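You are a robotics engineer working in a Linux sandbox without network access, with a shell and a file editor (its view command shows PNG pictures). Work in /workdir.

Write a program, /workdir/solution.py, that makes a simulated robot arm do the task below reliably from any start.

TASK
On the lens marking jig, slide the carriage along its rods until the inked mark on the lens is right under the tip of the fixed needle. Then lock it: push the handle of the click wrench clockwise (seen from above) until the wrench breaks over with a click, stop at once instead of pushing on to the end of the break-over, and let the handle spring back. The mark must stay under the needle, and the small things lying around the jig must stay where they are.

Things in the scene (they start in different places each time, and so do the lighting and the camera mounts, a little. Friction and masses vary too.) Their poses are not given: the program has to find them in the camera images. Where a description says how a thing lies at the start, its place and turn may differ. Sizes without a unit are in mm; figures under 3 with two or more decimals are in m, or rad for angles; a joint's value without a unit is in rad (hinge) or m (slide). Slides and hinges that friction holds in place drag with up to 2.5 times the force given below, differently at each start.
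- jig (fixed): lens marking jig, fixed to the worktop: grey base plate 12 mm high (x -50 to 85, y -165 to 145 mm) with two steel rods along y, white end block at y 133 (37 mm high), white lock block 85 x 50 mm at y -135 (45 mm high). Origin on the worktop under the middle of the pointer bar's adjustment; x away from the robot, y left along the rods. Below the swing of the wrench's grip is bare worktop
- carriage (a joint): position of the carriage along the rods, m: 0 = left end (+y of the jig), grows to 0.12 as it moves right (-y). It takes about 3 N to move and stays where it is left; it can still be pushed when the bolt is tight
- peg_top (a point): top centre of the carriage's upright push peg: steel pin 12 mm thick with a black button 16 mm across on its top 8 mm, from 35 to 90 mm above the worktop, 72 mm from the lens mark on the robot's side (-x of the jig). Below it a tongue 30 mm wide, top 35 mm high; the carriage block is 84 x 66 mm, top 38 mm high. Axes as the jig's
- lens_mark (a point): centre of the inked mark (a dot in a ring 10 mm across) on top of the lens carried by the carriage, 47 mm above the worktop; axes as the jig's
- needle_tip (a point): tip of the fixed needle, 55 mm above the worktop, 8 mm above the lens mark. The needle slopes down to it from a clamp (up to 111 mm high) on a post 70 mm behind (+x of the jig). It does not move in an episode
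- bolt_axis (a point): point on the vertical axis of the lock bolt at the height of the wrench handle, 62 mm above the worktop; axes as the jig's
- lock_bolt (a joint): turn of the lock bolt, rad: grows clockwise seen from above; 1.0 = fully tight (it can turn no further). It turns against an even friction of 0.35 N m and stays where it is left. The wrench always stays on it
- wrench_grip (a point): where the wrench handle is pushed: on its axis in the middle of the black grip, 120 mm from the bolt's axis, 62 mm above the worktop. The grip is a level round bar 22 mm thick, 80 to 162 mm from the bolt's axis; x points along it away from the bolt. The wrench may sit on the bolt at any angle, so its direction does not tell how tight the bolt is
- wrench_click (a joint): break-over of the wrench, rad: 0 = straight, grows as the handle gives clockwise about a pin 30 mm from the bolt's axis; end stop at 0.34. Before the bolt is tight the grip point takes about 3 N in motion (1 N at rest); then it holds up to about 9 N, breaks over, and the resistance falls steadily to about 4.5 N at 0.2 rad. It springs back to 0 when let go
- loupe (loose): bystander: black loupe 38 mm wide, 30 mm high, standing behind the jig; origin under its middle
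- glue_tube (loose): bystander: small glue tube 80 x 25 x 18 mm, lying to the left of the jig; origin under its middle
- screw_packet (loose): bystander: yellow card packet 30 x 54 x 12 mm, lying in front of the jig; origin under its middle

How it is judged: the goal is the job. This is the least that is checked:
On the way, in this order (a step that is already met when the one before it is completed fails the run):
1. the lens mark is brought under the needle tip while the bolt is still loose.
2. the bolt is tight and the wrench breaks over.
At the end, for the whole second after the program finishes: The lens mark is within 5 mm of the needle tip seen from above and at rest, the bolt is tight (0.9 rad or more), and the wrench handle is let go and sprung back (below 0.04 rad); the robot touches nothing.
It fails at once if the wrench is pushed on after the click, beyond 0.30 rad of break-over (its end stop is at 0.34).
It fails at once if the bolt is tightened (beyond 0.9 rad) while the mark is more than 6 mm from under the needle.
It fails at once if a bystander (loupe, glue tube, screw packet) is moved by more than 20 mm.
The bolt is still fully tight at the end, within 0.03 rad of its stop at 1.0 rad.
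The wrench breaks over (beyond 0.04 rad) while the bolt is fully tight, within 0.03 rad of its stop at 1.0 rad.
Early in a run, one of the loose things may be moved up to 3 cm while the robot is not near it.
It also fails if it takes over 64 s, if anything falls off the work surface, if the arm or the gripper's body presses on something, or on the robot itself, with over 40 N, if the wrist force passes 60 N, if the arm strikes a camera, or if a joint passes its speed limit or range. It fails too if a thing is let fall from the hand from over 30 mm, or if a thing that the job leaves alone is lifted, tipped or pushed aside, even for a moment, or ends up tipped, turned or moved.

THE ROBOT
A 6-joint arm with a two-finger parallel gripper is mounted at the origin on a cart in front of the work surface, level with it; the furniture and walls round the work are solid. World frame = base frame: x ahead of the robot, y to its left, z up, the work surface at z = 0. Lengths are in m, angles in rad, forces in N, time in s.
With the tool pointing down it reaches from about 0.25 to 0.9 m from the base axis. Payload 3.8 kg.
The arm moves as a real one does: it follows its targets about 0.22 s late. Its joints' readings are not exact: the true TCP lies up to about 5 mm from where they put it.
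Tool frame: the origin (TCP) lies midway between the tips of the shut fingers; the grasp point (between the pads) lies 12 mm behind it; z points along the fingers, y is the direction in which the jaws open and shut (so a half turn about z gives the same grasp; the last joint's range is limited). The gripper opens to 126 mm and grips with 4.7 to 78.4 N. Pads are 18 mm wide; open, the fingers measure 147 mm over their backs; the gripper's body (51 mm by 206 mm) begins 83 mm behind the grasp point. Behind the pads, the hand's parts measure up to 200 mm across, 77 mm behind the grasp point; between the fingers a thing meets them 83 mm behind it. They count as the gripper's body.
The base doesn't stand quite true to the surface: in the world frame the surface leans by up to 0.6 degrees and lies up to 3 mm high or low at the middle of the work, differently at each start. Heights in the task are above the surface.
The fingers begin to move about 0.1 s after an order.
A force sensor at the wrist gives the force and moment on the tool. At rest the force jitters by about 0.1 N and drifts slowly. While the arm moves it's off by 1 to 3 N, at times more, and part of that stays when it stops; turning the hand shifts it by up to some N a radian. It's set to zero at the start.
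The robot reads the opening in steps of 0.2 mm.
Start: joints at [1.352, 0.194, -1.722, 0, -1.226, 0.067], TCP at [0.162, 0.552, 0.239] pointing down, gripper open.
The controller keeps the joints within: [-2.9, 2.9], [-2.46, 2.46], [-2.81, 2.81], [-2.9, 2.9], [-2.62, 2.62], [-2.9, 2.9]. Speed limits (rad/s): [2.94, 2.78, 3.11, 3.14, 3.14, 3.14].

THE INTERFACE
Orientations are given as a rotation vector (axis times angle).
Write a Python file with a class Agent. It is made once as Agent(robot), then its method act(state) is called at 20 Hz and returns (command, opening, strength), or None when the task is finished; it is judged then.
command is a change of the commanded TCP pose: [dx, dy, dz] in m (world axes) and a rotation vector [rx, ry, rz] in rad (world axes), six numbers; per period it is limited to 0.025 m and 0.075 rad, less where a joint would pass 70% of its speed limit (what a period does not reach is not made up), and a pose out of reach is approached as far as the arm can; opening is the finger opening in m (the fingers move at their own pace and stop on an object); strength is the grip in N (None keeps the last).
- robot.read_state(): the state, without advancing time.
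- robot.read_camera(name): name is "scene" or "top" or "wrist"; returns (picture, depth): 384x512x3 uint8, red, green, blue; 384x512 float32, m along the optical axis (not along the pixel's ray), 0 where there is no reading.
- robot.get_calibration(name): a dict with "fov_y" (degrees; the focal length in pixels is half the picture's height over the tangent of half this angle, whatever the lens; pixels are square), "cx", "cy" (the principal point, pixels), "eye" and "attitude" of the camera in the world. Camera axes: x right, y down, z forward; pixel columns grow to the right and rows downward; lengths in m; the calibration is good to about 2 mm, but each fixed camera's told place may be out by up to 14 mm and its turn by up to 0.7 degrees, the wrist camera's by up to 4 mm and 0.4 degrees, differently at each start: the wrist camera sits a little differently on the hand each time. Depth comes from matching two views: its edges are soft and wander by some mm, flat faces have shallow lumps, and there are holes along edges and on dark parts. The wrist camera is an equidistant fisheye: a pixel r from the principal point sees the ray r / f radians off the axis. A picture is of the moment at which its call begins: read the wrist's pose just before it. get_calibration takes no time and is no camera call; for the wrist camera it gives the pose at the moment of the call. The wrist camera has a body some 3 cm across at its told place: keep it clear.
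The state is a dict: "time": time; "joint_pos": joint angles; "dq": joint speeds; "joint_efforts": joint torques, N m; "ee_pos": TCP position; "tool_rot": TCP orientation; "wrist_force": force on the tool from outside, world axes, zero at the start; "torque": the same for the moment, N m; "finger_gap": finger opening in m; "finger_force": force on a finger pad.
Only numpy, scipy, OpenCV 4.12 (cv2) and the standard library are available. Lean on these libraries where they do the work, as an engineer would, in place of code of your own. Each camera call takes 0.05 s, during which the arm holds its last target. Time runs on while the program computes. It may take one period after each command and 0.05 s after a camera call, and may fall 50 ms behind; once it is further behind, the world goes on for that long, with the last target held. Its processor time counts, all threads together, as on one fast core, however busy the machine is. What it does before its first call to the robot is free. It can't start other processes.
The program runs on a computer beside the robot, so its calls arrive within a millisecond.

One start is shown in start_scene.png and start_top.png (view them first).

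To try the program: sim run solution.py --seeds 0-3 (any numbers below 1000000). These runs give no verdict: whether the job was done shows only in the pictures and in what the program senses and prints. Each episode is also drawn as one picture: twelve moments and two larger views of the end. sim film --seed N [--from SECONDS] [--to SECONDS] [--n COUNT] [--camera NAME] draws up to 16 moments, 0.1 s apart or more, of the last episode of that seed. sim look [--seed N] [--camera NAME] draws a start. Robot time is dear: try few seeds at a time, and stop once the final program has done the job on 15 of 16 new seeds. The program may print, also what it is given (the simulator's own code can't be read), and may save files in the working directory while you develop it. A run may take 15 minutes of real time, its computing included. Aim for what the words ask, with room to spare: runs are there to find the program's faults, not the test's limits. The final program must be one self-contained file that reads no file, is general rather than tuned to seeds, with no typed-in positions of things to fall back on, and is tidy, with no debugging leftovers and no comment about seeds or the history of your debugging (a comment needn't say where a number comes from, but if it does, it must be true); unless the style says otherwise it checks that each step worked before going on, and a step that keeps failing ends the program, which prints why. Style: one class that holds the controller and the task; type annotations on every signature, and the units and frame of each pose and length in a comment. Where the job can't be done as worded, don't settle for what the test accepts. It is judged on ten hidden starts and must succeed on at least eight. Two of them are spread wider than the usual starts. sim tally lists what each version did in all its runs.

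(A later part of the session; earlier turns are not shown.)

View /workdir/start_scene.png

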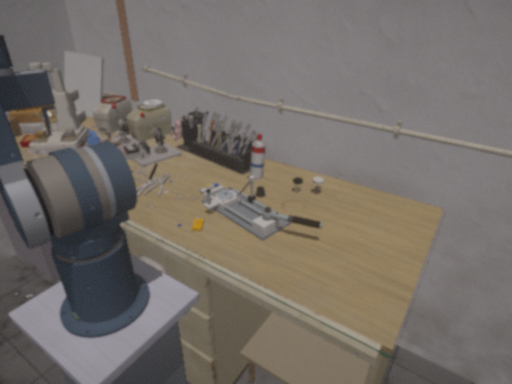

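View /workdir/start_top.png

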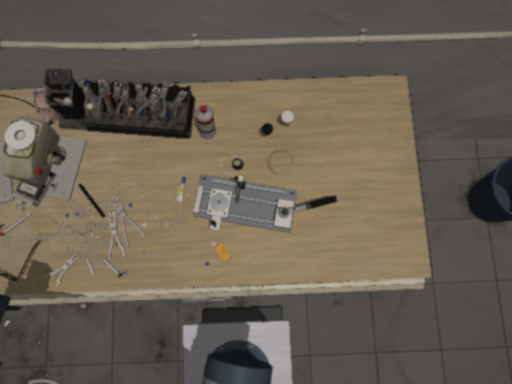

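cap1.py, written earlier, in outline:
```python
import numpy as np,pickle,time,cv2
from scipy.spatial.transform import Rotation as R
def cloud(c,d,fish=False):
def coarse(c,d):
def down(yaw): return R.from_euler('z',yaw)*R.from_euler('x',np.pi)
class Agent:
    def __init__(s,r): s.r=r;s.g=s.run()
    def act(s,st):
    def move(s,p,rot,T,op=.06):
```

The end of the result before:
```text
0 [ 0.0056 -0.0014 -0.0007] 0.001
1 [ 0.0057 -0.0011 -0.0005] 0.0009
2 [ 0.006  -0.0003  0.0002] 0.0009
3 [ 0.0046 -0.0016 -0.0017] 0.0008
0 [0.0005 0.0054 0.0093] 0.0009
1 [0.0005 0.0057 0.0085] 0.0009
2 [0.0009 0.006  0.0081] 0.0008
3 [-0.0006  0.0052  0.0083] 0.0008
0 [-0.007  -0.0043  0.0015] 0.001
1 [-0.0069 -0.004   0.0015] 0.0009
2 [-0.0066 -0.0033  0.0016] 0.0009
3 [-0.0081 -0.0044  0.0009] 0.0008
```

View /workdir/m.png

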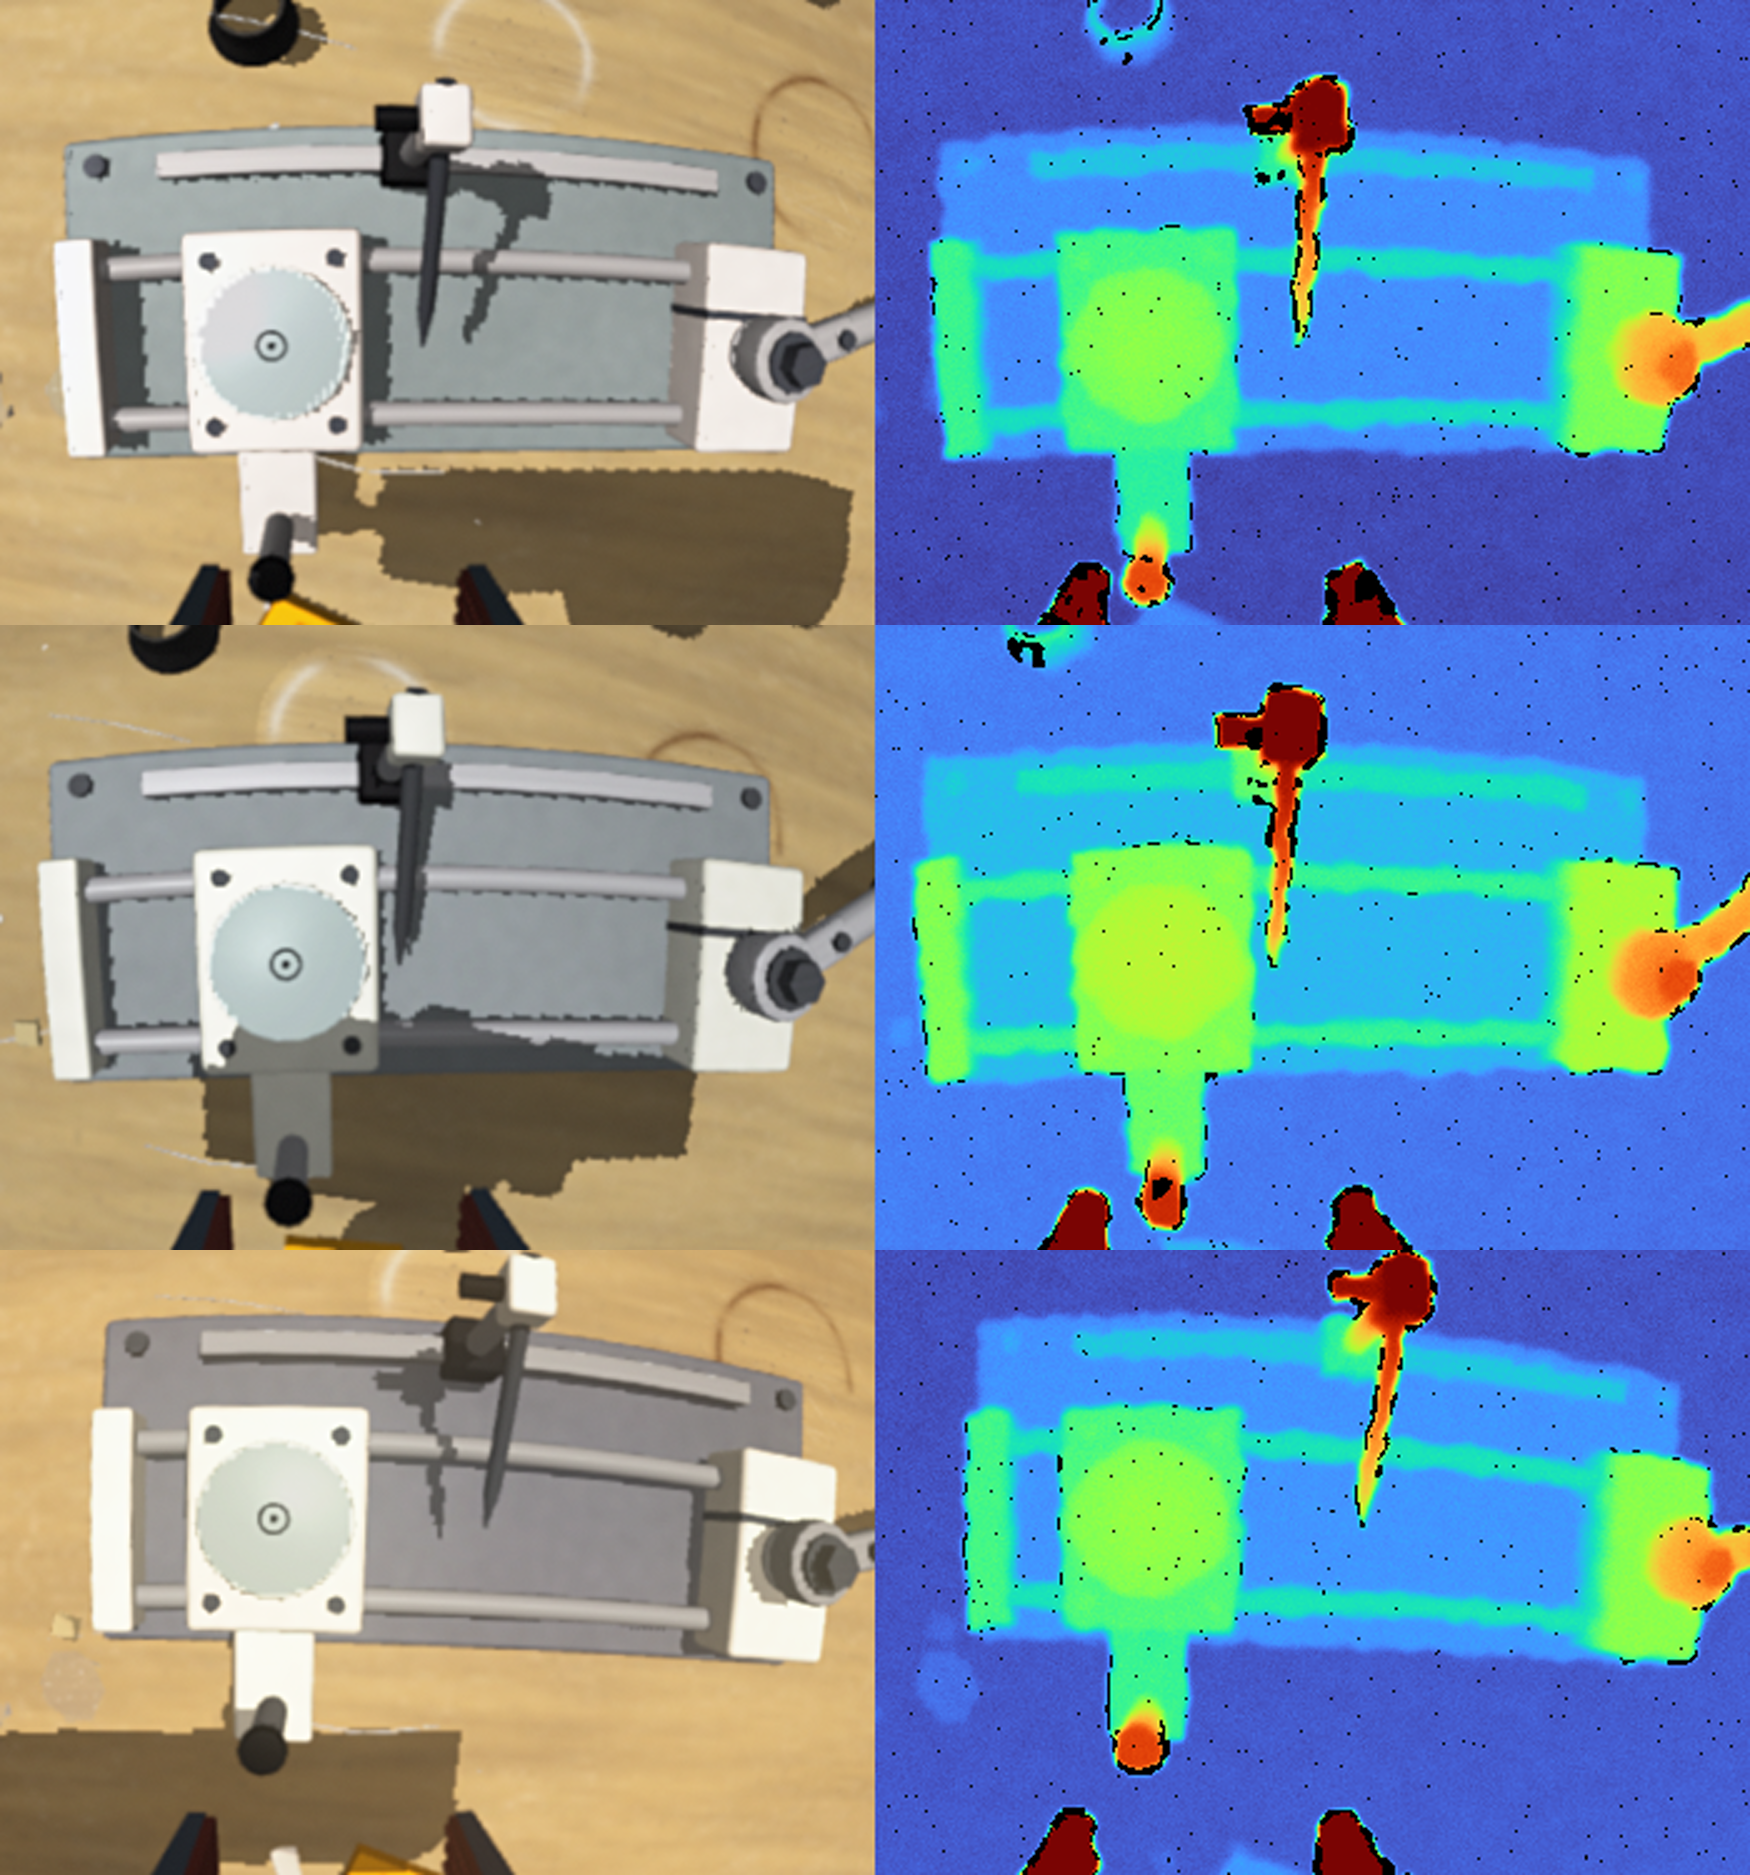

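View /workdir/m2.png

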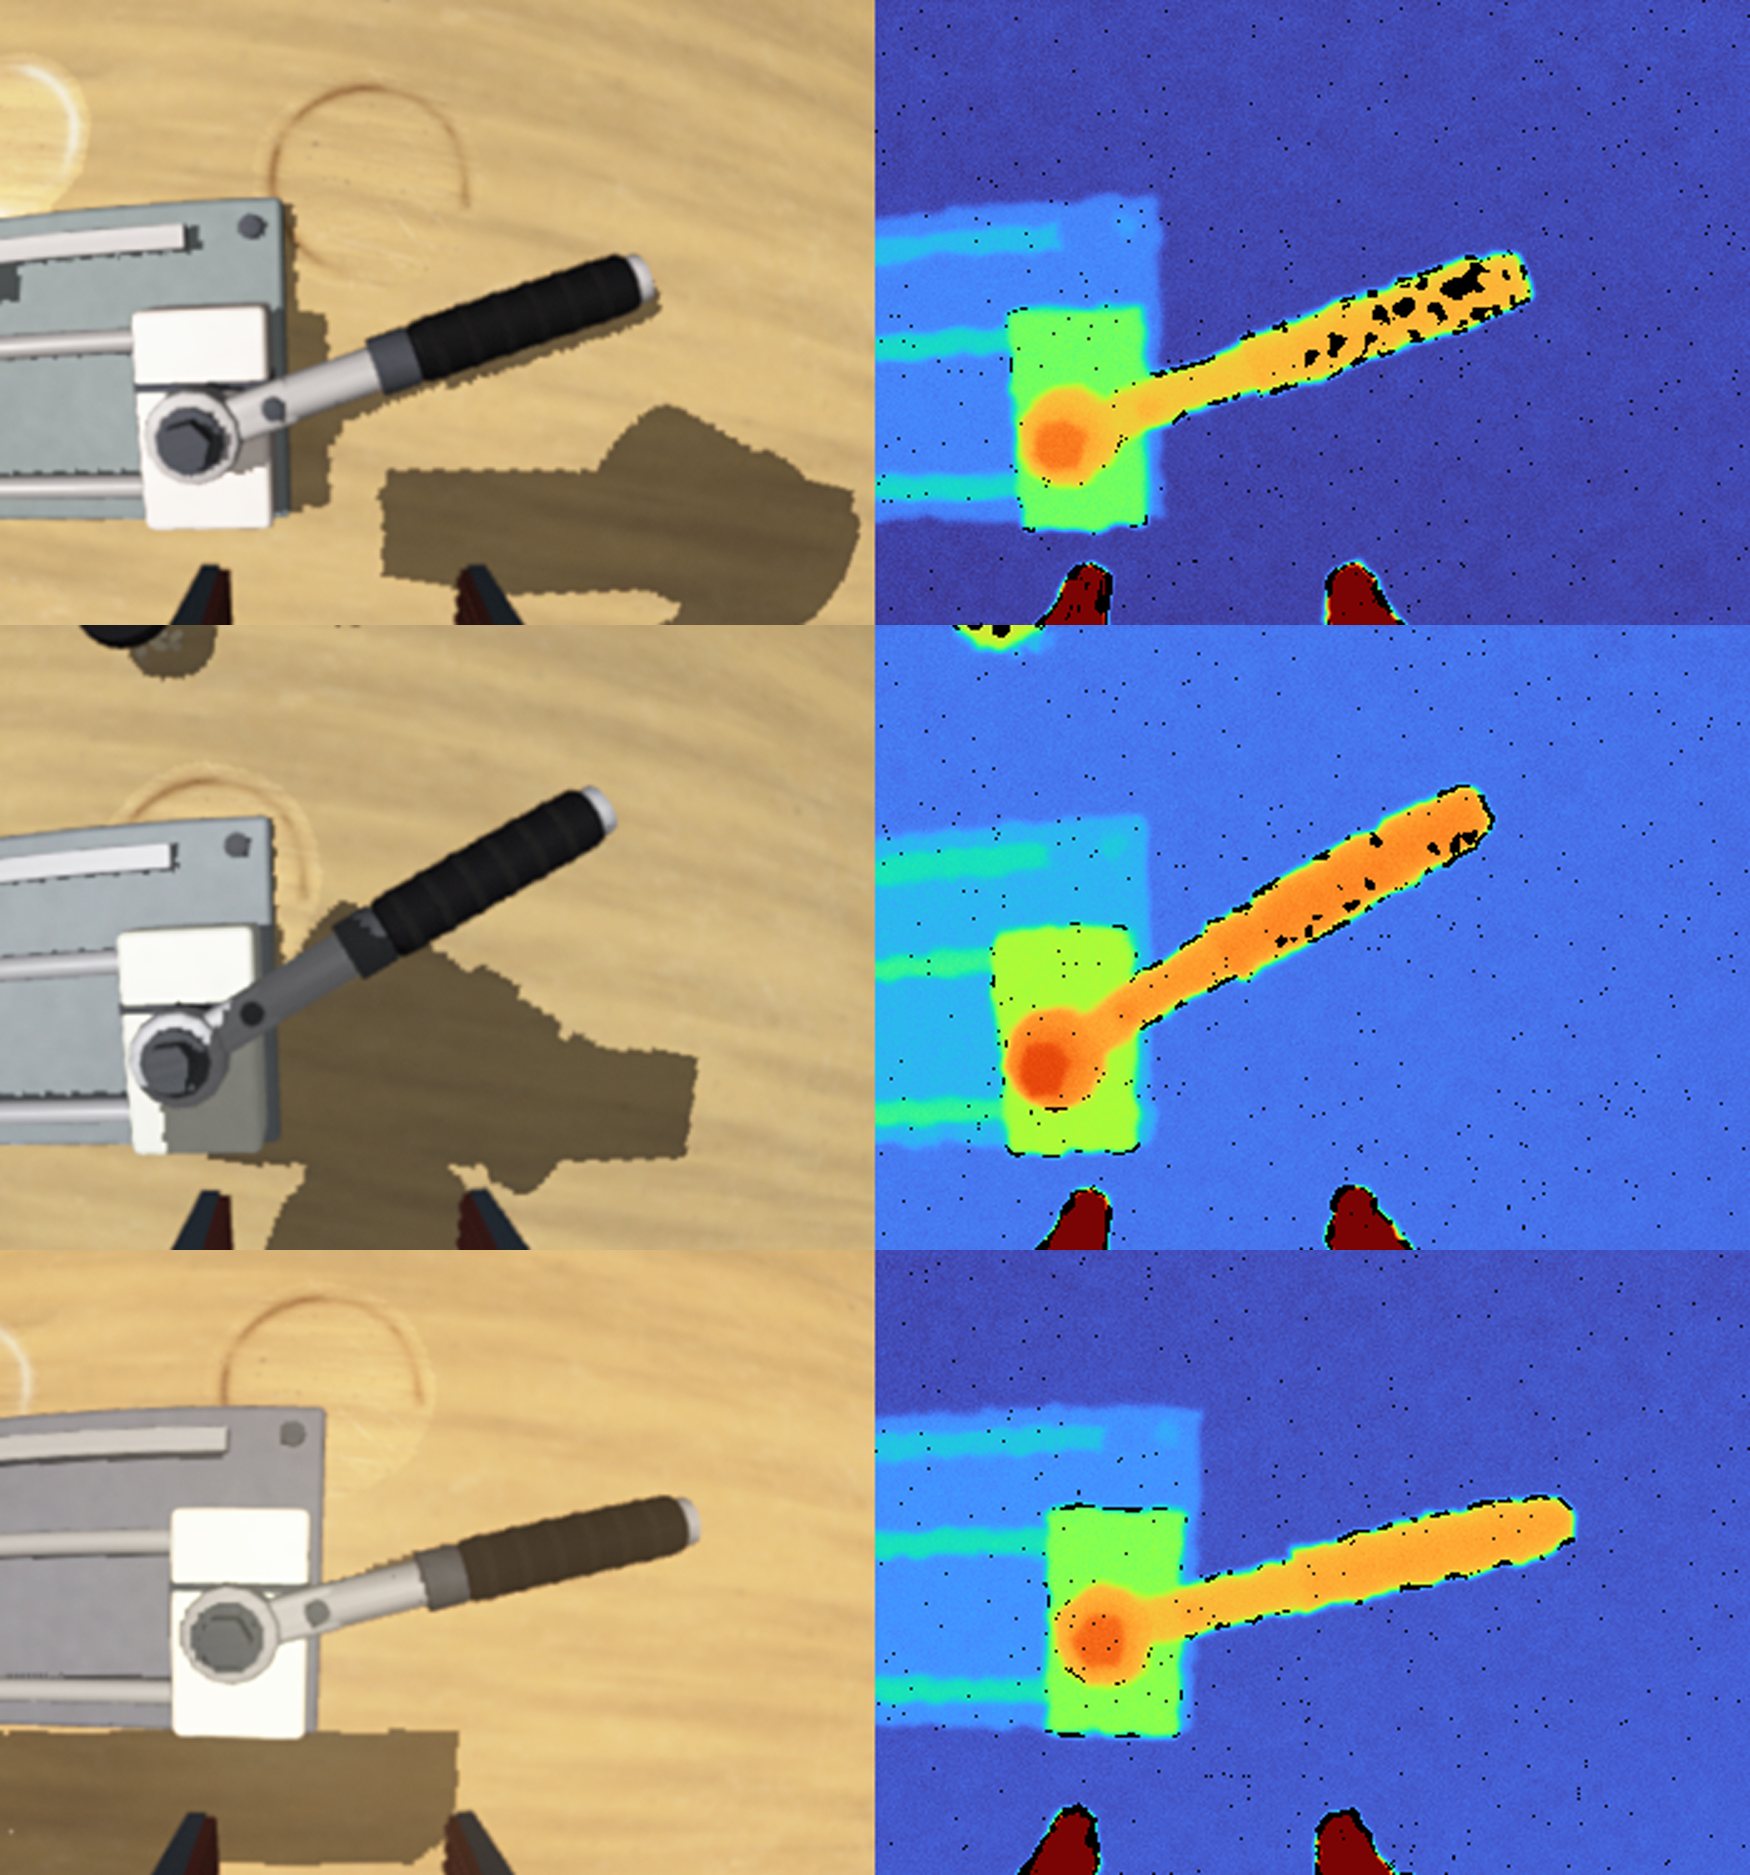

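```bash
cd /workdir; cat > v2.py <<'E'
from cap1 import *
import glob
from scipy.optimize import least_squares
rows=[]
for f in sorted(glob.glob('d/c1*')):
    o=pickle.load(open(f,'rb'));x,y,yaw=o['jig']
    st,c,im,d=o['w'][1]
    P=cloud(c,d,True)[d>0];Q=P[abs(P[:,2])<.04][::20];A=np.c_[Q[:,:2],np.ones(len(Q))]
    pl=least_squares(lambda p:A@p-Q[:,2],[0,0,np.median(Q[:,2])],loss='cauchy',f_scale=.002).x
    P[:,2]-=P[:,:2]@pl[:2]+pl[2]
    L=(P-[x,y,0])@R.from_euler('z',yaw).as_matrix()
    m=(abs(L[:,2]-.012)<.003)&(L[:,0]>-.07)&(L[:,0]<.11)&(abs(L[:,1])<.18)
    g=np.zeros((500,500),np.uint8);ij=(L[m,:2]*1000+250).astype(int);g[ij[:,1],ij[:,0]]=1
    # rods
    r=L[(abs(L[:,2]-.029)<.005)&(L[:,1]>-.09)&(L[:,1]<.11)&(L[:,0]>.015)&(L[:,0]<.055)&((L[:,1]<-.02)|(L[:,1]>.095))]
    k=least_squares(lambda p:p[0]*r[:,1]+p[1]-r[:,0],[0,.03],loss='cauchy',f_scale=.004).x
    L=L@R.from_euler('z',-k[0]).as_matrix()
    b=L[(abs(L[:,2]-.045)<.003)&(L[:,1]<-.09)&(L[:,1]>-.18)&(abs(L[:,0])<.07)];cb=np.percentile(b[:,:2],[2,98],axis=0).mean(0)
    L[:,:2]+=np.array([0,-.135])-cb
    h=L[(L[:,2]>.074)&(L[:,2]<.1)&(np.hypot(L[:,0],L[:,1]+.135)<.03)];print('bolt',np.median(h,0).round(4),np.ptp(h,axis=0))
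    n=L[(L[:,2]>.052)&(L[:,2]<.12)&(L[:,0]>-.01)&(L[:,0]<.09)&(abs(L[:,1])<.08)]
    print([(a,*(np.median(n[abs(n[:,0]-a/1e3)<.002],0)[1:]*1e3).round(1).tolist()) for a in range(5,75,8)])
    s=L[(L[:,1]<-.05)&(L[:,1]>-.09)&(L[:,2]<.05)];print([(a,round(1e3*np.median(np.r_[s[abs(s[:,0]-a/1e3)<.001,2],0]))) for a in range(-54,92,3)])
    L=L[(abs(L[:,0])<.12)&(abs(L[:,1])<.2)&(L[:,2]<.12)];L=L[np.argsort(L[:,2])]
    H=np.zeros((121,201));H[((.12-L[:,0])/.002).astype(int),((.2-L[:,1])/.002).astype(int)]=L[:,2]+.01
    rows.append(cv2.resize(cv2.applyColorMap(np.clip(H/.12*255,0,255).astype(np.uint8),cv2.COLORMAP_TURBO),None,fx=3,fy=3))
cv2.imwrite('m.png',np.hstack(rows))
E
python3 v2.py
```

```text
bolt [-0.0008 -0.1338  0.0812] [0.02062675 0.02299999 0.01087992]
[(5, 4.2, 57.5), (13, 3.5, 65.5), (21, 3.9, 71.3), (29, 5.1, 74.9), (37, 5.1, 82.0), (45, 5.1, 88.3), (53, 5.9, 91.5), (61, 7.2, 108.7), (69, 7.9, 109.2)]
[(-54, 3), (-51, 8), (-48, 10), (-45, 11), (-42, 13), (-39, 19), (-36, 24), (-33, 28), (-30, 27), (-27, 16), (-24, 12), (-21, 11), (-18, 12), (-15, 11), (-12, 11), (-9, 11), (-6, 11), (-3, 12), (0, 12), (3, 12), (6, 11), (9, 11), (12, 11), (15, 11), (18, 11), (21, 16), (24, 25), (27, 28), (30, 28), (33, 16), (36, 12), (39, 12), (42, 11), (45, 11), (48, 12), (51, 12), (54, 12), (57, 12), (60, 11), (63, 15), (66, 21), (69, 21), (72, 19), (75, 13), (78, 11), (81, 11), (84, 4), (87, 0), (90, 0)]
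bolt [ 1.000e-04 -1.356e-01  8.030e-02] [0.01932382 0.01830514 0.00919166]
[(5, 5.8, 55.1), (13, 5.2, 63.7), (21, 6.3, 69.6), (29, 6.4, 75.0), (37, 7.2, 81.0), (45, 7.1, 82.5), (53, 6.2, 90.7), (61, 6.2, 108.8), (69, 7.6, 108.2)]
[(-54, 1), (-51, 7), (-48, 10), (-45, 11), (-42, 12), (-39, 16), (-36, 21), (-33, 27), (-30, 27), (-27, 19), (-24, 11), (-21, 11), (-18, 11), (-15, 11), (-12, 11), (-9, 11), (-6, 11), (-3, 12), (0, 12), (3, 12), (6, 12), (9, 11), (12, 11), (15, 11), (18, 11), (21, 14), (24, 23), (27, 28), (30, 27), (33, 16), (36, 11), (39, 12), (42, 11), (45, 12), (48, 12), (51, 11), (54, 12), (57, 12), (60, 12), (63, 16), (66, 21), (69, 21), (72, 20), (75, 13), (78, 11), (81, 10), (84, 2), (87, 0), (90, 0)]
bolt [-1.000e-04 -1.356e-01  8.080e-02] [0.01946801 0.02379261 0.0101949 ]
[(5, nan, nan), (13, -3.6, 62.7), (21, -3.6, 67.1), (29, -4.4, 69.9), (37, -5.2, 77.6), (45, -5.1, 79.1), (53, -5.0, 87.6), (61, -4.2, 94.2), (69, 1.9, 106.6)]
[(-54, 1), (-51, 6), (-48, 10), (-45, 11), (-42, 11), (-39, 14), (-36, 22), (-33, 27), (-30, 28), (-27, 23), (-24, 12), (-21, 12), (-18, 11), (-15, 12), (-12, 12), (-9, 11), (-6, 12), (-3, 11), (0, 11), (3, 12), (6, 11), (9, 12), (12, 11), (15, 11), (18, 12), (21, 11), (24, 14), (27, 25), (30, 28), (33, 26), (36, 14), (39, 11), (42, 11), (45, 11), (48, 11), (51, 11), (54, 12), (57, 12), (60, 12), (63, 12), (66, 19), (69, 21), (72, 21), (75, 17), (78, 12), (81, 11), (84, 6), (87, 1), (90, 0)]
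numpy/_core/fromnumeric.py:3860: RuntimeWarning: Mean of empty slice.
  return _methods._mean(a, axis=axis, dtype=dtype,
numpy/_core/_methods.py:136: RuntimeWarning: invalid value encountered in divide
  ret = um.true_divide(
```

```bash
cd /workdir; cat > solution.py <<'E'
"""Lens marking jig: slide the mark under the needle, then lock it with the click wrench.

Units are m, rad, N and s throughout. Frames:
  world  the robot's base frame.
  bench  world x and y, with z measured from the worktop.
  jig    origin on the worktop, x away from the robot, y left along the rods, z up.
A yaw or bearing is an angle about world z from world +x, anticlockwise seen from above.
"""
from collections.abc import Generator
from typing import Any

import cv2
import numpy as np
from scipy.optimize import least_squares
from scipy.spatial.transform import Rotation
from scipy.special import expit

Action = tuple[np.ndarray, float, float]  # TCP pose change (m, rad; world), opening (m), grip (N)
Steps = Generator[Action, None, None]
View = dict[str, Any]  # a camera's calibration with its "name", "picture" and "depth"


class Agent:
    """Controller and task; the task is a generator that yields one action per period."""

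    # Fixed parts of the jig as boxes: x from, x to, y from, y to, top (m, jig frame).
    JIG_PLATE = (-0.050, 0.085, -0.165, 0.145, 0.012)
    JIG_PARTS = (
        (-0.0425, 0.0425, 0.125, 0.141, 0.037),  # end block
        (-0.0425, 0.0425, -0.160, -0.110, 0.045),  # lock block
        (-0.035, -0.025, -0.110, 0.125, 0.029),  # near rod
        (0.025, 0.035, -0.110, 0.125, 0.029),  # far rod
        (0.064, 0.076, -0.130, 0.110, 0.021),  # pointer bar
    )
    CARRIAGE_RANGE = (-0.090, 0.045, -0.065, 0.122)  # m, jig frame: x from, to, y from, to
    BOLT_XY = (0.0, -0.135)  # m, jig frame
    MARK_HEIGHT = 0.047  # m, above the worktop
    MARK_RING = 0.0045  # m, radius to the middle of the ring's line
    NEEDLE_HEIGHT = 0.055  # m, tip above the worktop
    NEEDLE_SLOPE = 0.66  # m of rise per m of jig x
    PEG_OFFSET = 0.072  # m, from the mark along jig -x
    BUTTON_WIDTH = 0.016  # m
    GRIP_RADIUS = 0.120  # m, from the bolt's axis to where the handle is pushed
    PIN_RADIUS = 0.030  # m, from the bolt's axis to the break-over pin

    # TCP heights (m, above the worktop).
    SURVEY_HEIGHT = 0.170
    TRAVEL_HEIGHT = 0.130
    PEG_HEIGHT = 0.074
    PUSH_HEIGHT = 0.050

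    PERIOD = 0.05  # s
    ATTEMPTS = 3
    GRIP_FORCE = 12.0  # N
    PEG_OPENING = 0.050  # m
    AIM_TOLERANCE = 0.0005  # m, mark to needle: stop sliding
    MARK_TOLERANCE = 0.002  # m, mark to needle: accept after letting go
    STANDOFF = 0.030  # m, from the handle's axis to the TCP when just clear of it
    PUSH_SPEED = 0.016  # m/s, at the grip
    CLICK_PEAK = 6.5  # N, least resistance that can be the break-over
    CLICK_DROP = 1.5  # N, fall from that peak which marks the click
    JAM_FORCE = 22.0  # N, more than the carriage or the wrench should ever take
    BUMP_FORCE = 8.0  # N, unexpected contact in a free move

    def __init__(self, robot: Any) -> None:
        self.robot = robot
        self.state = robot.read_state()
        self.position = np.array(self.state["ee_pos"])  # m, world: commanded TCP
        self.rotation = Rotation.from_rotvec(self.state["tool_rot"])  # world: commanded tool
        self.opening = self.PEG_OPENING  # m
        self.worktop = np.zeros(3)  # world plane z = a x + b y + c, c in m
        self.jig = np.zeros(3)  # x, y (m) and yaw (rad) of the jig, world
        self.steps = self._task()

    def act(self, state: dict[str, Any]) -> Action | None:
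        self.state = state
        return next(self.steps, None)

    # ------------------------------------------------------------------ task

    def _task(self) -> Steps:
        try:
            yield from self._survey()
            yield from self._align_mark()
            yield from self._lock_bolt()
            yield from self._inspect()
        except RuntimeError as error:
            print(f"Stopped: {error}")
            yield from self._withdraw()

    def _survey(self) -> Steps:
        """Find the jig roughly with the top camera, then exactly with the wrist camera."""
        for _ in range(self.ATTEMPTS):
            view = self._look("top")
            self._fit_worktop(view)
            self.jig = self._search_jig(self._bench_points(view))
            start = self.position, self.rotation
            yield from self._go_to_overview()
            view = self._look("wrist")
            self._fit_worktop(view)
            points = self._bench_points(view)
            self.jig, agreement = self._refine_jig(points, self._search_jig(points))
            if agreement > 0.6:
                return
            yield from self._move(*start, speed=0.25)
        raise RuntimeError("the jig was not found")

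    def _go_to_overview(self) -> Steps:
        """Put the wrist camera over the middle of the carriage's travel."""
        goal = self._above(self._from_jig(np.array([-0.065, 0.015])), self.SURVEY_HEIGHT)
        yield from self._move(goal, self._pointing_down(self.jig[2]), speed=0.22)

    def _align_mark(self) -> Steps:
        """Slide the carriage by its peg, let go, and check that the mark is under the needle."""
        for _ in range(self.ATTEMPTS):
            mark, miss = yield from self._measure_mark()
            peg = self._from_jig(mark - [self.PEG_OFFSET, 0.0])  # m, world xy
            hand = self._pointing_down(self.jig[2])
            yield from self._move(self._above(peg, self.TRAVEL_HEIGHT), hand, 0.12, settle=0.3)
            yield from self._move(self._above(peg, self.PEG_HEIGHT), hand, 0.06, settle=0.3)
            yield from self._set_fingers(0.0)
            if abs(self.state["finger_gap"] - self.BUTTON_WIDTH) < 0.006:
                yield from self._slide_carriage()
            yield from self._set_fingers(self.PEG_OPENING)
            yield from self._lift()
            mark, miss = yield from self._measure_mark()
            if abs(miss) < self.MARK_TOLERANCE:
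                return
        raise RuntimeError(f"the mark stays {abs(miss) * 1000:.1f} mm from the needle")

    def _slide_carriage(self) -> Steps:
        """With the peg in hand, move along the rods by the miss the camera sees, and repeat."""
        along = np.array([-np.sin(self.jig[2]), np.cos(self.jig[2])])  # jig +y, world xy
        for _ in range(5):
            _, miss = yield from self._measure_mark()
            if abs(miss) < self.AIM_TOLERANCE:
                return
            goal = self._above(self.position[:2] + miss * along, self.PEG_HEIGHT)
            yield from self._move(goal, self.rotation, 0.04, limit=self.JAM_FORCE)

    def _lock_bolt(self) -> Steps:
        """Push the handle round with the shut fingers; its spring-back confirms the click."""
        self.opening = 0.0
        lookout = self._from_jig(np.add(self.BOLT_XY, [-0.060, -0.055]))  # m, world xy
        yield from self._move(self._above(lookout, self.TRAVEL_HEIGHT), self.rotation, 0.15)
        bolt, bearing = self._find_wrench(self._look("wrist"))
        clear = self.STANDOFF / self.GRIP_RADIUS  # rad about the bolt
        hand = bearing + clear  # rad, bearing of the TCP from the bolt
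        yield from self._move(*self._push_pose(bolt, hand, self.TRAVEL_HEIGHT), 0.15, settle=0.3)
        yield from self._move(*self._push_pose(bolt, hand, self.PUSH_HEIGHT), 0.06)
        for _ in range(self.ATTEMPTS):
            hand = yield from self._push_to_click(bolt, hand)
            bent = self._look("wrist")
            hand += clear
            yield from self._move(*self._push_pose(bolt, hand, self.PUSH_HEIGHT), 0.04,
                                  limit=self.JAM_FORCE)
            swing = self._find_wrench(self._look("wrist"))[1] - self._find_wrench(bent)[1]
            spring_back = swing * self.GRIP_RADIUS / (self.GRIP_RADIUS - self.PIN_RADIUS)  # rad
            if spring_back > 0.05:
                print(f"The wrench clicked and sprang back by {spring_back:.2f} rad.")
                yield from self._lift()
                return
        raise RuntimeError("the wrench was not seen to break over and spring back")

    def _push_to_click(self, bolt: np.ndarray, start: float) -> Generator[Action, None, float]:
        """Circle the bolt (m, world xy) clockwise from a bearing (rad) until the resistance
        peaks and falls. Returns the bearing then commanded."""
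        tare = np.array(self.state["wrist_force"])  # N, world
        step = self.PUSH_SPEED * self.PERIOD / self.GRIP_RADIUS  # rad
        forces: list[float] = []  # N, against the push
        peak = 0.0
        for bearing in np.arange(start, start - 1.4, -step):
            yield self._command(*self._push_pose(bolt, bearing, self.PUSH_HEIGHT))
            force = self.state["wrist_force"] - tare
            if np.linalg.norm(force) > self.JAM_FORCE:
                raise RuntimeError("the wrench handle is blocked")
            forces.append(force[:2] @ [-np.sin(bearing), np.cos(bearing)])
            resistance = np.median(forces[-3:])
            peak = max(peak, resistance)
            if peak > self.CLICK_PEAK and resistance < peak - self.CLICK_DROP:
                return bearing
        raise RuntimeError("no click was felt in the whole swing of the wrench")

    def _push_pose(self, bolt: np.ndarray, bearing: float,
                   height: float) -> tuple[np.ndarray, Rotation]:
        """TCP pose (m, world) on the grip's circle round the bolt (m, world xy), at a bearing
        (rad) and a height above the worktop (m), with the fingers' edges flat to the handle."""
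        contact = 0.020 / self.GRIP_RADIUS  # rad by which the handle's axis leads the TCP
        xy = bolt + self.GRIP_RADIUS * np.array([np.cos(bearing), np.sin(bearing)])
        return self._above(xy, height), self._pointing_down(bearing - contact + np.pi / 2)

    def _inspect(self) -> Steps:
        """Check that locking has left the mark under the needle."""
        yield from self._go_to_overview()
        _, miss = yield from self._measure_mark()
        if abs(miss) > self.MARK_TOLERANCE:
            raise RuntimeError(f"after locking the mark is {abs(miss) * 1000:.1f} mm off")
        print(f"Done: locked with the mark {abs(miss) * 1000:.1f} mm from the needle.")

    def _withdraw(self) -> Steps:
        """After a failure, let go of the peg if it is held and rise clear of the jig."""
        if self.state["finger_gap"] > 0.005:
            yield from self._set_fingers(self.PEG_OPENING)
        yield from self._move(self.position + [0.0, 0.0, 0.08], self.rotation, 0.06, limit=np.inf)

    # ---------------------------------------------------------------- motion

    def _command(self, position: np.ndarray, rotation: Rotation) -> Action:
        """The action that takes the commanded TCP to a nearby pose (m, world)."""
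        change = np.r_[position - self.position, (rotation * self.rotation.inv()).as_rotvec()]
        self.position, self.rotation = position, rotation
        return change, self.opening, self.GRIP_FORCE

    def _move(self, position: np.ndarray, rotation: Rotation, speed: float,
              settle: float = 0.5, limit: float = BUMP_FORCE) -> Steps:
        """Ease to a TCP pose (m, world) at a mean speed (m/s), then wait `settle` s for the
        arm to catch up. Fails if the wrist force grows by more than `limit` N."""
        start, attitude = self.position, self.rotation
        turn = (rotation * attitude.inv()).as_rotvec()
        duration = max(np.linalg.norm(position - start) / speed, np.linalg.norm(turn) / 0.7, 0.2)
        limit += np.linalg.norm(self.state["wrist_force"])
        for time in np.arange(self.PERIOD, duration + settle + self.PERIOD, self.PERIOD):
            share = 0.5 - 0.5 * np.cos(np.pi * min(time / duration, 1.0))
            yield self._command(start + share * (position - start),
                                Rotation.from_rotvec(share * turn) * attitude)
            if np.linalg.norm(self.state["wrist_force"]) > limit:
                raise RuntimeError(f"the hand met an obstacle at {self.position.round(3)} m")

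    def _lift(self) -> Steps:
        yield from self._move(self._above(self.position[:2], self.TRAVEL_HEIGHT),
                              self.rotation, 0.09)

    def _set_fingers(self, opening: float) -> Steps:
        """Order an opening (m) and wait until the fingers have stopped."""
        self.opening = opening
        gaps: list[float] = []  # m
        while len(gaps) < 8 or (np.ptp(gaps[-4:]) > 0.0005 and len(gaps) < 40):
            yield self._command(self.position, self.rotation)
            gaps.append(self.state["finger_gap"])

    # ---------------------------------------------------------------- frames

    @staticmethod
    def _pointing_down(yaw: float) -> Rotation:
        """Tool orientation (world) with the fingers down and tool x at a yaw (rad)."""
        return Rotation.from_euler("xz", [np.pi, yaw])

    @staticmethod
    def _turned(xy: np.ndarray, angle: float) -> np.ndarray:
        """Plane vectors turned anticlockwise by an angle (rad)."""
        return xy @ np.array([[np.cos(angle), np.sin(angle)], [-np.sin(angle), np.cos(angle)]])

    def _from_jig(self, xy: np.ndarray) -> np.ndarray:
        """Jig xy to world xy (m)."""
        return self._turned(xy, self.jig[2]) + self.jig[:2]

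    def _to_jig(self, xy: np.ndarray, jig: np.ndarray) -> np.ndarray:
        """World xy to the xy (m) of a jig at world x, y (m), yaw (rad)."""
        return self._turned(xy - jig[:2], -jig[2])

    def _above(self, xy: np.ndarray, height: float | np.ndarray) -> np.ndarray:
        """World points (m) at world xy and a height above the worktop."""
        z = xy @ self.worktop[:2] + self.worktop[2] + height
        return np.concatenate([xy, np.expand_dims(z, -1)], axis=-1)

    # --------------------------------------------------------------- cameras

    def _look(self, name: str) -> View:
        view = dict(self.robot.get_calibration(name), name=name)
        view["picture"], view["depth"] = self.robot.read_camera(name)
        view["focal"] = len(view["depth"]) / 2 / np.tan(np.radians(view["fov_y"]) / 2)  # pixels
        view["axes"] = Rotation.from_rotvec(view["attitude"]).as_matrix()  # camera to world
        return view

    @staticmethod
    def _world_points(view: View) -> np.ndarray:
        """The view's depth readings as points (m, world)."""
        rows, columns = np.nonzero(view["depth"])
        rays = np.c_[columns - view["cx"], rows - view["cy"]] / view["focal"]
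        if view["name"] == "wrist":
            angle = np.maximum(np.linalg.norm(rays, axis=1, keepdims=True), 1e-9)
            rays *= np.tan(angle) / angle
        points = np.c_[rays, np.ones(len(rays))] * view["depth"][rows, columns, None]
        return points @ view["axes"].T + view["eye"]

    def _bench_points(self, view: View) -> np.ndarray:
        """The view's points (m, bench frame) from the worktop up to the top of the jig."""
        points = self._world_points(view)
        points[:, 2] -= self._above(points[:, :2], 0.0)[:, 2]
        return points[(points[:, 2] > -0.02) & (points[:, 2] < 0.115)]

    def _sample(self, view: View, xy: np.ndarray, height: float | np.ndarray) -> np.ndarray:
        """Brightness of a wrist picture at a grid of jig xy and heights above the worktop (m)."""
        rays = (self._above(self._from_jig(xy), height) - view["eye"]) @ view["axes"]
        off_axis = np.maximum(np.linalg.norm(rays[..., :2], axis=-1, keepdims=True), 1e-9)
        scale = view["focal"] * np.arctan2(off_axis, rays[..., 2:]) / off_axis
        pixels = (rays[..., :2] * scale + [view["cx"], view["cy"]]).astype(np.float32)
        grey = cv2.cvtColor(view["picture"], cv2.COLOR_RGB2GRAY).astype(np.float32)
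        return cv2.remap(grey, pixels, None, cv2.INTER_CUBIC)

    @staticmethod
    def _grid(x: np.ndarray, y: np.ndarray) -> np.ndarray:
        """All pairs of x and y, with x down the rows and y across the columns."""
        return np.stack(np.meshgrid(x, y, indexing="ij"), axis=-1)

    # ------------------------------------------------------------ perception

    def _fit_worktop(self, view: View) -> None:
        points = self._world_points(view)[::23]  # m, world
        points = points[(np.abs(points[:, 2]) < 0.04) & (points[:, 0] > 0.25)]
        design = np.c_[points[:, :2], np.ones(len(points))]
        self.worktop = least_squares(lambda plane: design @ plane - points[:, 2],
                                     [0.0, 0.0, np.median(points[:, 2])],
                                     loss="cauchy", f_scale=0.002).x

    @staticmethod
    def _inside(xy: np.ndarray, box: tuple[float, ...]) -> np.ndarray:
        """How far (m) points lie inside a box, both in the jig frame; negative outside."""
        x, y = xy[..., 0], xy[..., 1]
        return np.minimum.reduce([x - box[0], box[1] - x, y - box[2], box[3] - y])

    def _jig_height(self, xy: np.ndarray, blur: float) -> np.ndarray:
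        """Height above the worktop of the jig's fixed parts at jig xy, edges blurred (all m)."""
        plate = self.JIG_PLATE[4]
        return plate * expit(self._inside(xy, self.JIG_PLATE) / blur) + sum(
            (part[4] - plate) * expit(self._inside(xy, part) / blur) for part in self.JIG_PARTS)

    def _search_jig(self, points: np.ndarray) -> np.ndarray:
        """Match the jig's relief to points (m, bench frame) all over the arm's reach.
        Returns the best x, y (m) and yaw (rad) in the world."""
        cell = 0.005  # m
        edges = np.arange(0.1, 1.05, cell), np.arange(-0.65, 0.65, cell)  # m, world x and y
        total, count = (
            cv2.GaussianBlur(np.histogram2d(*points[:, :2].T, edges, weights=w)[0], (0, 0), 0.8)
            for w in (np.minimum(points[:, 2], 0.05), None))
        unseen = -0.02  # m, a height that matches no part of the jig
        relief = np.where(count > 0.01, total / np.maximum(count, 0.01), unseen).astype(np.float32)
        span = np.arange(-42, 43) * cell  # m, from the jig's origin
        candidates = []
        for yaw in np.radians(np.arange(-60, 61, 3)):
            xy = self._turned(self._grid(span, span), -yaw)
            model = self._jig_height(xy, 0.002).astype(np.float32)
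            mask = ((self._inside(xy, self.JIG_PLATE) > -0.025)
                    & (self._inside(xy, self.CARRIAGE_RANGE) < 0)).astype(np.float32)
            error = cv2.matchTemplate(relief, model, cv2.TM_SQDIFF, mask=mask) / mask.sum()
            least, _, (column, row), _ = cv2.minMaxLoc(error)
            middle = len(span) * cell / 2
            candidates.append((least, edges[0][row] + middle, edges[1][column] + middle, yaw))
        return np.array(min(candidates)[1:])

    def _refine_jig(self, points: np.ndarray, jig: np.ndarray) -> tuple[np.ndarray, float]:
        """Fit the jig's world x, y (m) and yaw (rad) to points (m, bench frame).
        Also returns the share of the points on the jig that agree with its shape."""
        xy = self._to_jig(points[:, :2], jig)
        points = points[self._inside(xy, self.JIG_PLATE) > -0.015][::3]

        def misfit(pose: np.ndarray, blur: float) -> np.ndarray:
            return self._jig_height(self._to_jig(points[:, :2], pose), blur) - points[:, 2]

        for blur in (0.003, 0.001):  # m
            jig = least_squares(misfit, jig, args=(blur,), loss="cauchy", f_scale=0.003,
                                max_nfev=25).x
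        xy = self._to_jig(points[:, :2], jig)
        fixed = (self._inside(xy, self.JIG_PLATE) > 0) & (self._inside(xy, self.CARRIAGE_RANGE) < 0)
        return jig, float(np.mean(np.abs(misfit(jig, 0.001)[fixed]) < 0.004))

    def _measure_mark(self) -> Generator[Action, None, tuple[np.ndarray, float]]:
        """Returns the mark's jig xy, and how far along jig +y the needle lies from it (m)."""
        for _ in range(self.ATTEMPTS):
            view = self._look("wrist")
            mark, needle = self._find_mark(view), self._find_needle(view)
            if mark is not None and needle is not None:
                if abs(needle - mark[1]) < 0.010:
                    needle = self._needle_over_lens(view, mark[0], needle)
                return mark, needle - mark[1]
            yield from self._move(self.position + [0.0, 0.0, 0.0005], self.rotation, 0.01)
        raise RuntimeError(f"the {'mark' if mark is None else 'needle'} cannot be seen")

    def _find_mark(self, view: View) -> np.ndarray | None:
        """Jig xy (m) of the dot in its ring, leaving out the strip that the needle may hide."""
        cell = 0.00025  # m
        xy = self._grid(np.arange(-0.016, 0.016, cell), np.arange(-0.06, 0.12, cell))
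        span = np.arange(-30, 31) * cell
        patch = self._grid(span, span)  # m, from the mark along the jig's axes
        radius = np.linalg.norm(patch, axis=-1)
        ink = np.exp(-((radius - self.MARK_RING) / 0.0009) ** 2) + np.exp(-(radius / 0.0014) ** 2)
        mask = (radius < span[-1]) & ((patch[..., 0] < -0.002) | (np.abs(patch[..., 1]) > 0.003))
        score = cv2.matchTemplate(self._sample(view, xy, self.MARK_HEIGHT), -ink.astype(np.float32),
                                  cv2.TM_CCOEFF_NORMED, mask=mask.astype(np.float32))
        _, best, _, (column, row) = cv2.minMaxLoc(np.where(np.abs(score) <= 1.0, score, 0.0))
        return xy[row, column] + span[-1] if best > 0.5 else None

    def _find_needle(self, view: View) -> float | None:
        """Jig y (m) of the needle from depth, which its shadow cannot mislead."""
        points = self._bench_points(view)
        x, y = self._to_jig(points[:, :2], self.jig).T
        off_slope = points[:, 2] - self.NEEDLE_HEIGHT - self.NEEDLE_SLOPE * x  # m
        shaft = (x > 0.012) & (x < 0.050) & (np.abs(y) < 0.09) & (np.abs(off_slope) < 0.009)
        return float(np.median(y[shaft])) if shaft.sum() > 20 else None

    def _needle_over_lens(self, view: View, tip_x: float, rough_y: float) -> float:
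        """Jig y (m) of the needle from its dark outline against the lens, given the jig x of
        its tip and a rough jig y (m)."""
        behind = np.arange(0.008, 0.018, 0.001)  # m, from the tip along jig +x
        across = rough_y + np.arange(-0.008, 0.008, 0.0001)  # m, jig y
        heights = self.NEEDLE_HEIGHT + self.NEEDLE_SLOPE * behind[:, None]
        profile = self._sample(view, self._grid(tip_x + behind, across), heights).mean(axis=0)
        return float(np.median(across[profile < (profile.min() + np.median(profile)) / 2]))

    def _find_wrench(self, view: View) -> tuple[np.ndarray, float]:
        """The bolt's axis (m, world xy) and the bearing (rad) of the grip from it."""
        points = self._bench_points(view)
        bolt = self._from_jig(np.array(self.BOLT_XY))
        head = (np.linalg.norm(points[:, :2] - bolt, axis=1) < 0.025) & (points[:, 2] > 0.077)
        if head.sum() < 30:
            raise RuntimeError("the bolt cannot be seen")
        bolt = points[head, :2].mean(axis=0)
        spokes = self._turned(points[:, :2] - bolt, np.pi / 2 - self.jig[2])  # m, x along jig -y
        radius = np.linalg.norm(spokes, axis=1)
        angles = np.arctan2(spokes[:, 1], spokes[:, 0])
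        grip = ((radius > 0.08) & (radius < 0.16) & (np.abs(angles) < 1.9)
                & (np.abs(points[:, 2] - 0.070) < 0.008)
                & (np.abs(radius - self.GRIP_RADIUS) > 0.02))
        if grip.sum() < 100:
            raise RuntimeError("the wrench handle cannot be seen")
        grip &= np.abs(angles - np.median(angles[grip])) < 0.25
        return bolt, float(np.median(angles[grip]) + self.jig[2] - np.pi / 2)
E
cat > dbg_tail.py <<'E'

import pickle
_A=Agent
class Agent(_A):
    def __init__(s,r):
        s.log=[];s.views=[];s.ph='';s.id=int(abs(r.get_calibration('top')['eye'][0])*1e6);super().__init__(r)
    def _look(s,n):
        v=super()._look(n);s.views.append((s.state['time'],v,s.jig.copy(),s.worktop.copy()));return v
    def _refine_jig(s,p,j):
        r=super()._refine_jig(p,j);print('id',s.id,'top',s.jig.round(3),'jig',r[0].round(4),round(r[1],2));return r
    def _measure_mark(s):
        r=yield from super()._measure_mark();print('t %.1f mark'%s.state['time'],(r[0]*1e3).round(1),'miss %.2f gap %.1f'%(r[1]*1e3,s.state['finger_gap']*1e3),s.state['wrist_force'].round(1));return r
    def _find_wrench(s,v):
        r=super()._find_wrench(v);print('t %.1f wrench'%s.state['time'],r);return r
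    def _push_to_click(s,b,*a):
        s.ph='push';s.b=b;r=yield from super()._push_to_click(b,*a);s.ph='back';return r
    def act(s,st):
        a=super().act(st);s.log.append((st,s.position,s.ph))
        if a is None: pickle.dump(dict(log=s.log,views=s.views,bolt=getattr(s,'b',None)),open('d/r_%d.pkl'%s.id,'wb'))
        return a
E
cat > off.py <<'E'
import solution,pickle,glob,numpy as np,time
class Rb:
    def read_state(s):return dict(ee_pos=np.zeros(3),tool_rot=np.zeros(3))
    def get_calibration(s,n):return s.v[0]
    def read_camera(s,n):return s.v[1:]
r=Rb();a=solution.Agent(r)
if __name__=='__main__':
 for f in sorted(glob.glob('d/c[01]*')):
    o=pickle.load(open(f,'rb'));r.v=o['top'];v=a._look('top');a._fit_worktop(v);t=time.process_time();print(f,a._search_jig(a._bench_points(v)),time.process_time()-t)
    for w in o.get('w',[]):
        r.v=w[1:];v=a._look('wrist');a._fit_worktop(v);p=a._bench_points(v);j=a._search_jig(p);a.jig,g=a._refine_jig(p,j)
        print(j.round(3),a.jig.round(4),round(g,2),a._find_mark(v),a._find_needle(v),end=' ')
        try:print(a._find_wrench(v))
        except Exception as e:print(e)
E
python3 off.py
```

```text
d/c0_239429.pkl [0.5275     0.0275     0.15707963] 0.48195784499999994
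d/c0_242437.pkl [ 0.4875     -0.1225     -0.10471976] 0.483442363
d/c0_258955.pkl [ 0.5625     -0.0375      0.15707963] 0.46927810000000014
d/c0_259853.pkl [0.5375 0.0175 0.    ] 0.47171504200000003
d/c1_239429.pkl [0.5275     0.0275     0.15707963] 0.46756537899999984
[0.513 0.013 0.157] [0.5109 0.0145 0.171 ] 0.78 [-0.00025  0.05825] 0.005525255966576249 (array([ 0.53361563, -0.11665688]), -1.0295342578980382)
[0.513 0.013 0.157] [0.5107 0.015  0.1728] 0.78 [-0.00025  0.0585 ] 0.005951031118773126 (array([ 0.53388052, -0.1161436 ]), -1.0272287199813446)
[0.513 0.013 0.157] [0.5109 0.0157 0.1718] 0.77 [-0.0005   0.05825] 0.005870071371000754 the wrench handle cannot be seen
[0.513 0.018 0.157] [0.5102 0.0164 0.173 ] 0.74 [6.9388939e-18 5.7250000e-02] 0.005691116233577821 (array([ 0.53489564, -0.11733087]), -1.0549457402046274)
d/c1_258955.pkl [ 0.5625     -0.0375      0.15707963] 0.4752914919999993
[ 0.553 -0.042  0.157] [ 0.5523 -0.0396  0.1754] 0.79 [0.0005  0.04675] 0.009163322336001107 (array([ 0.57696191, -0.17194802]), -0.8274101865140855)
[ 0.553 -0.042  0.157] [ 0.5524 -0.0404  0.1774] 0.76 [0.0005 0.0475] 0.009232947071341374 (array([ 0.57700835, -0.17139997]), -0.8362606966877009)
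[ 0.558 -0.042  0.157] [ 0.5526 -0.0393  0.1776] 0.77 [6.9388939e-18 4.7750000e-02] 0.009685692002944234 (array([ 0.57696652, -0.16874675]), -0.8420221979409559)
[ 0.553 -0.037  0.157] [ 0.5518 -0.0403  0.1749] 0.74 [0.0005 0.045 ] 0.008049918750418427 (array([ 0.57679292, -0.17365676]), -0.8570215341498082)
d/c1_259853.pkl [0.5375 0.0175 0.    ] 0.47963865500000047
[ 0.543 -0.002  0.   ] [ 0.5397 -0.0007  0.0244] 0.8 [0.00025 0.07075] -0.0014271089756633139 (array([ 0.54341314, -0.13522824]), -1.2353888851979602)
[ 0.543 -0.002  0.   ] [ 0.5398 -0.0006  0.0266] 0.78 [0.00025 0.071  ] -0.0016015870170325809 (array([ 0.54397882, -0.13476073]), -1.237887986599435)
[ 0.538 -0.002  0.052] [5.403e-01 2.000e-04 2.540e-02] 0.76 [-0.00025  0.07075] -0.0014587960279175641 the wrench handle cannot be seen
[0.543 0.003 0.   ] [ 5.388e-01 -3.000e-04  2.730e-02] 0.76 [0.0005  0.06975] -0.002452690357790883 (array([ 0.54367098, -0.13580167]), -1.2467758594976472)
```

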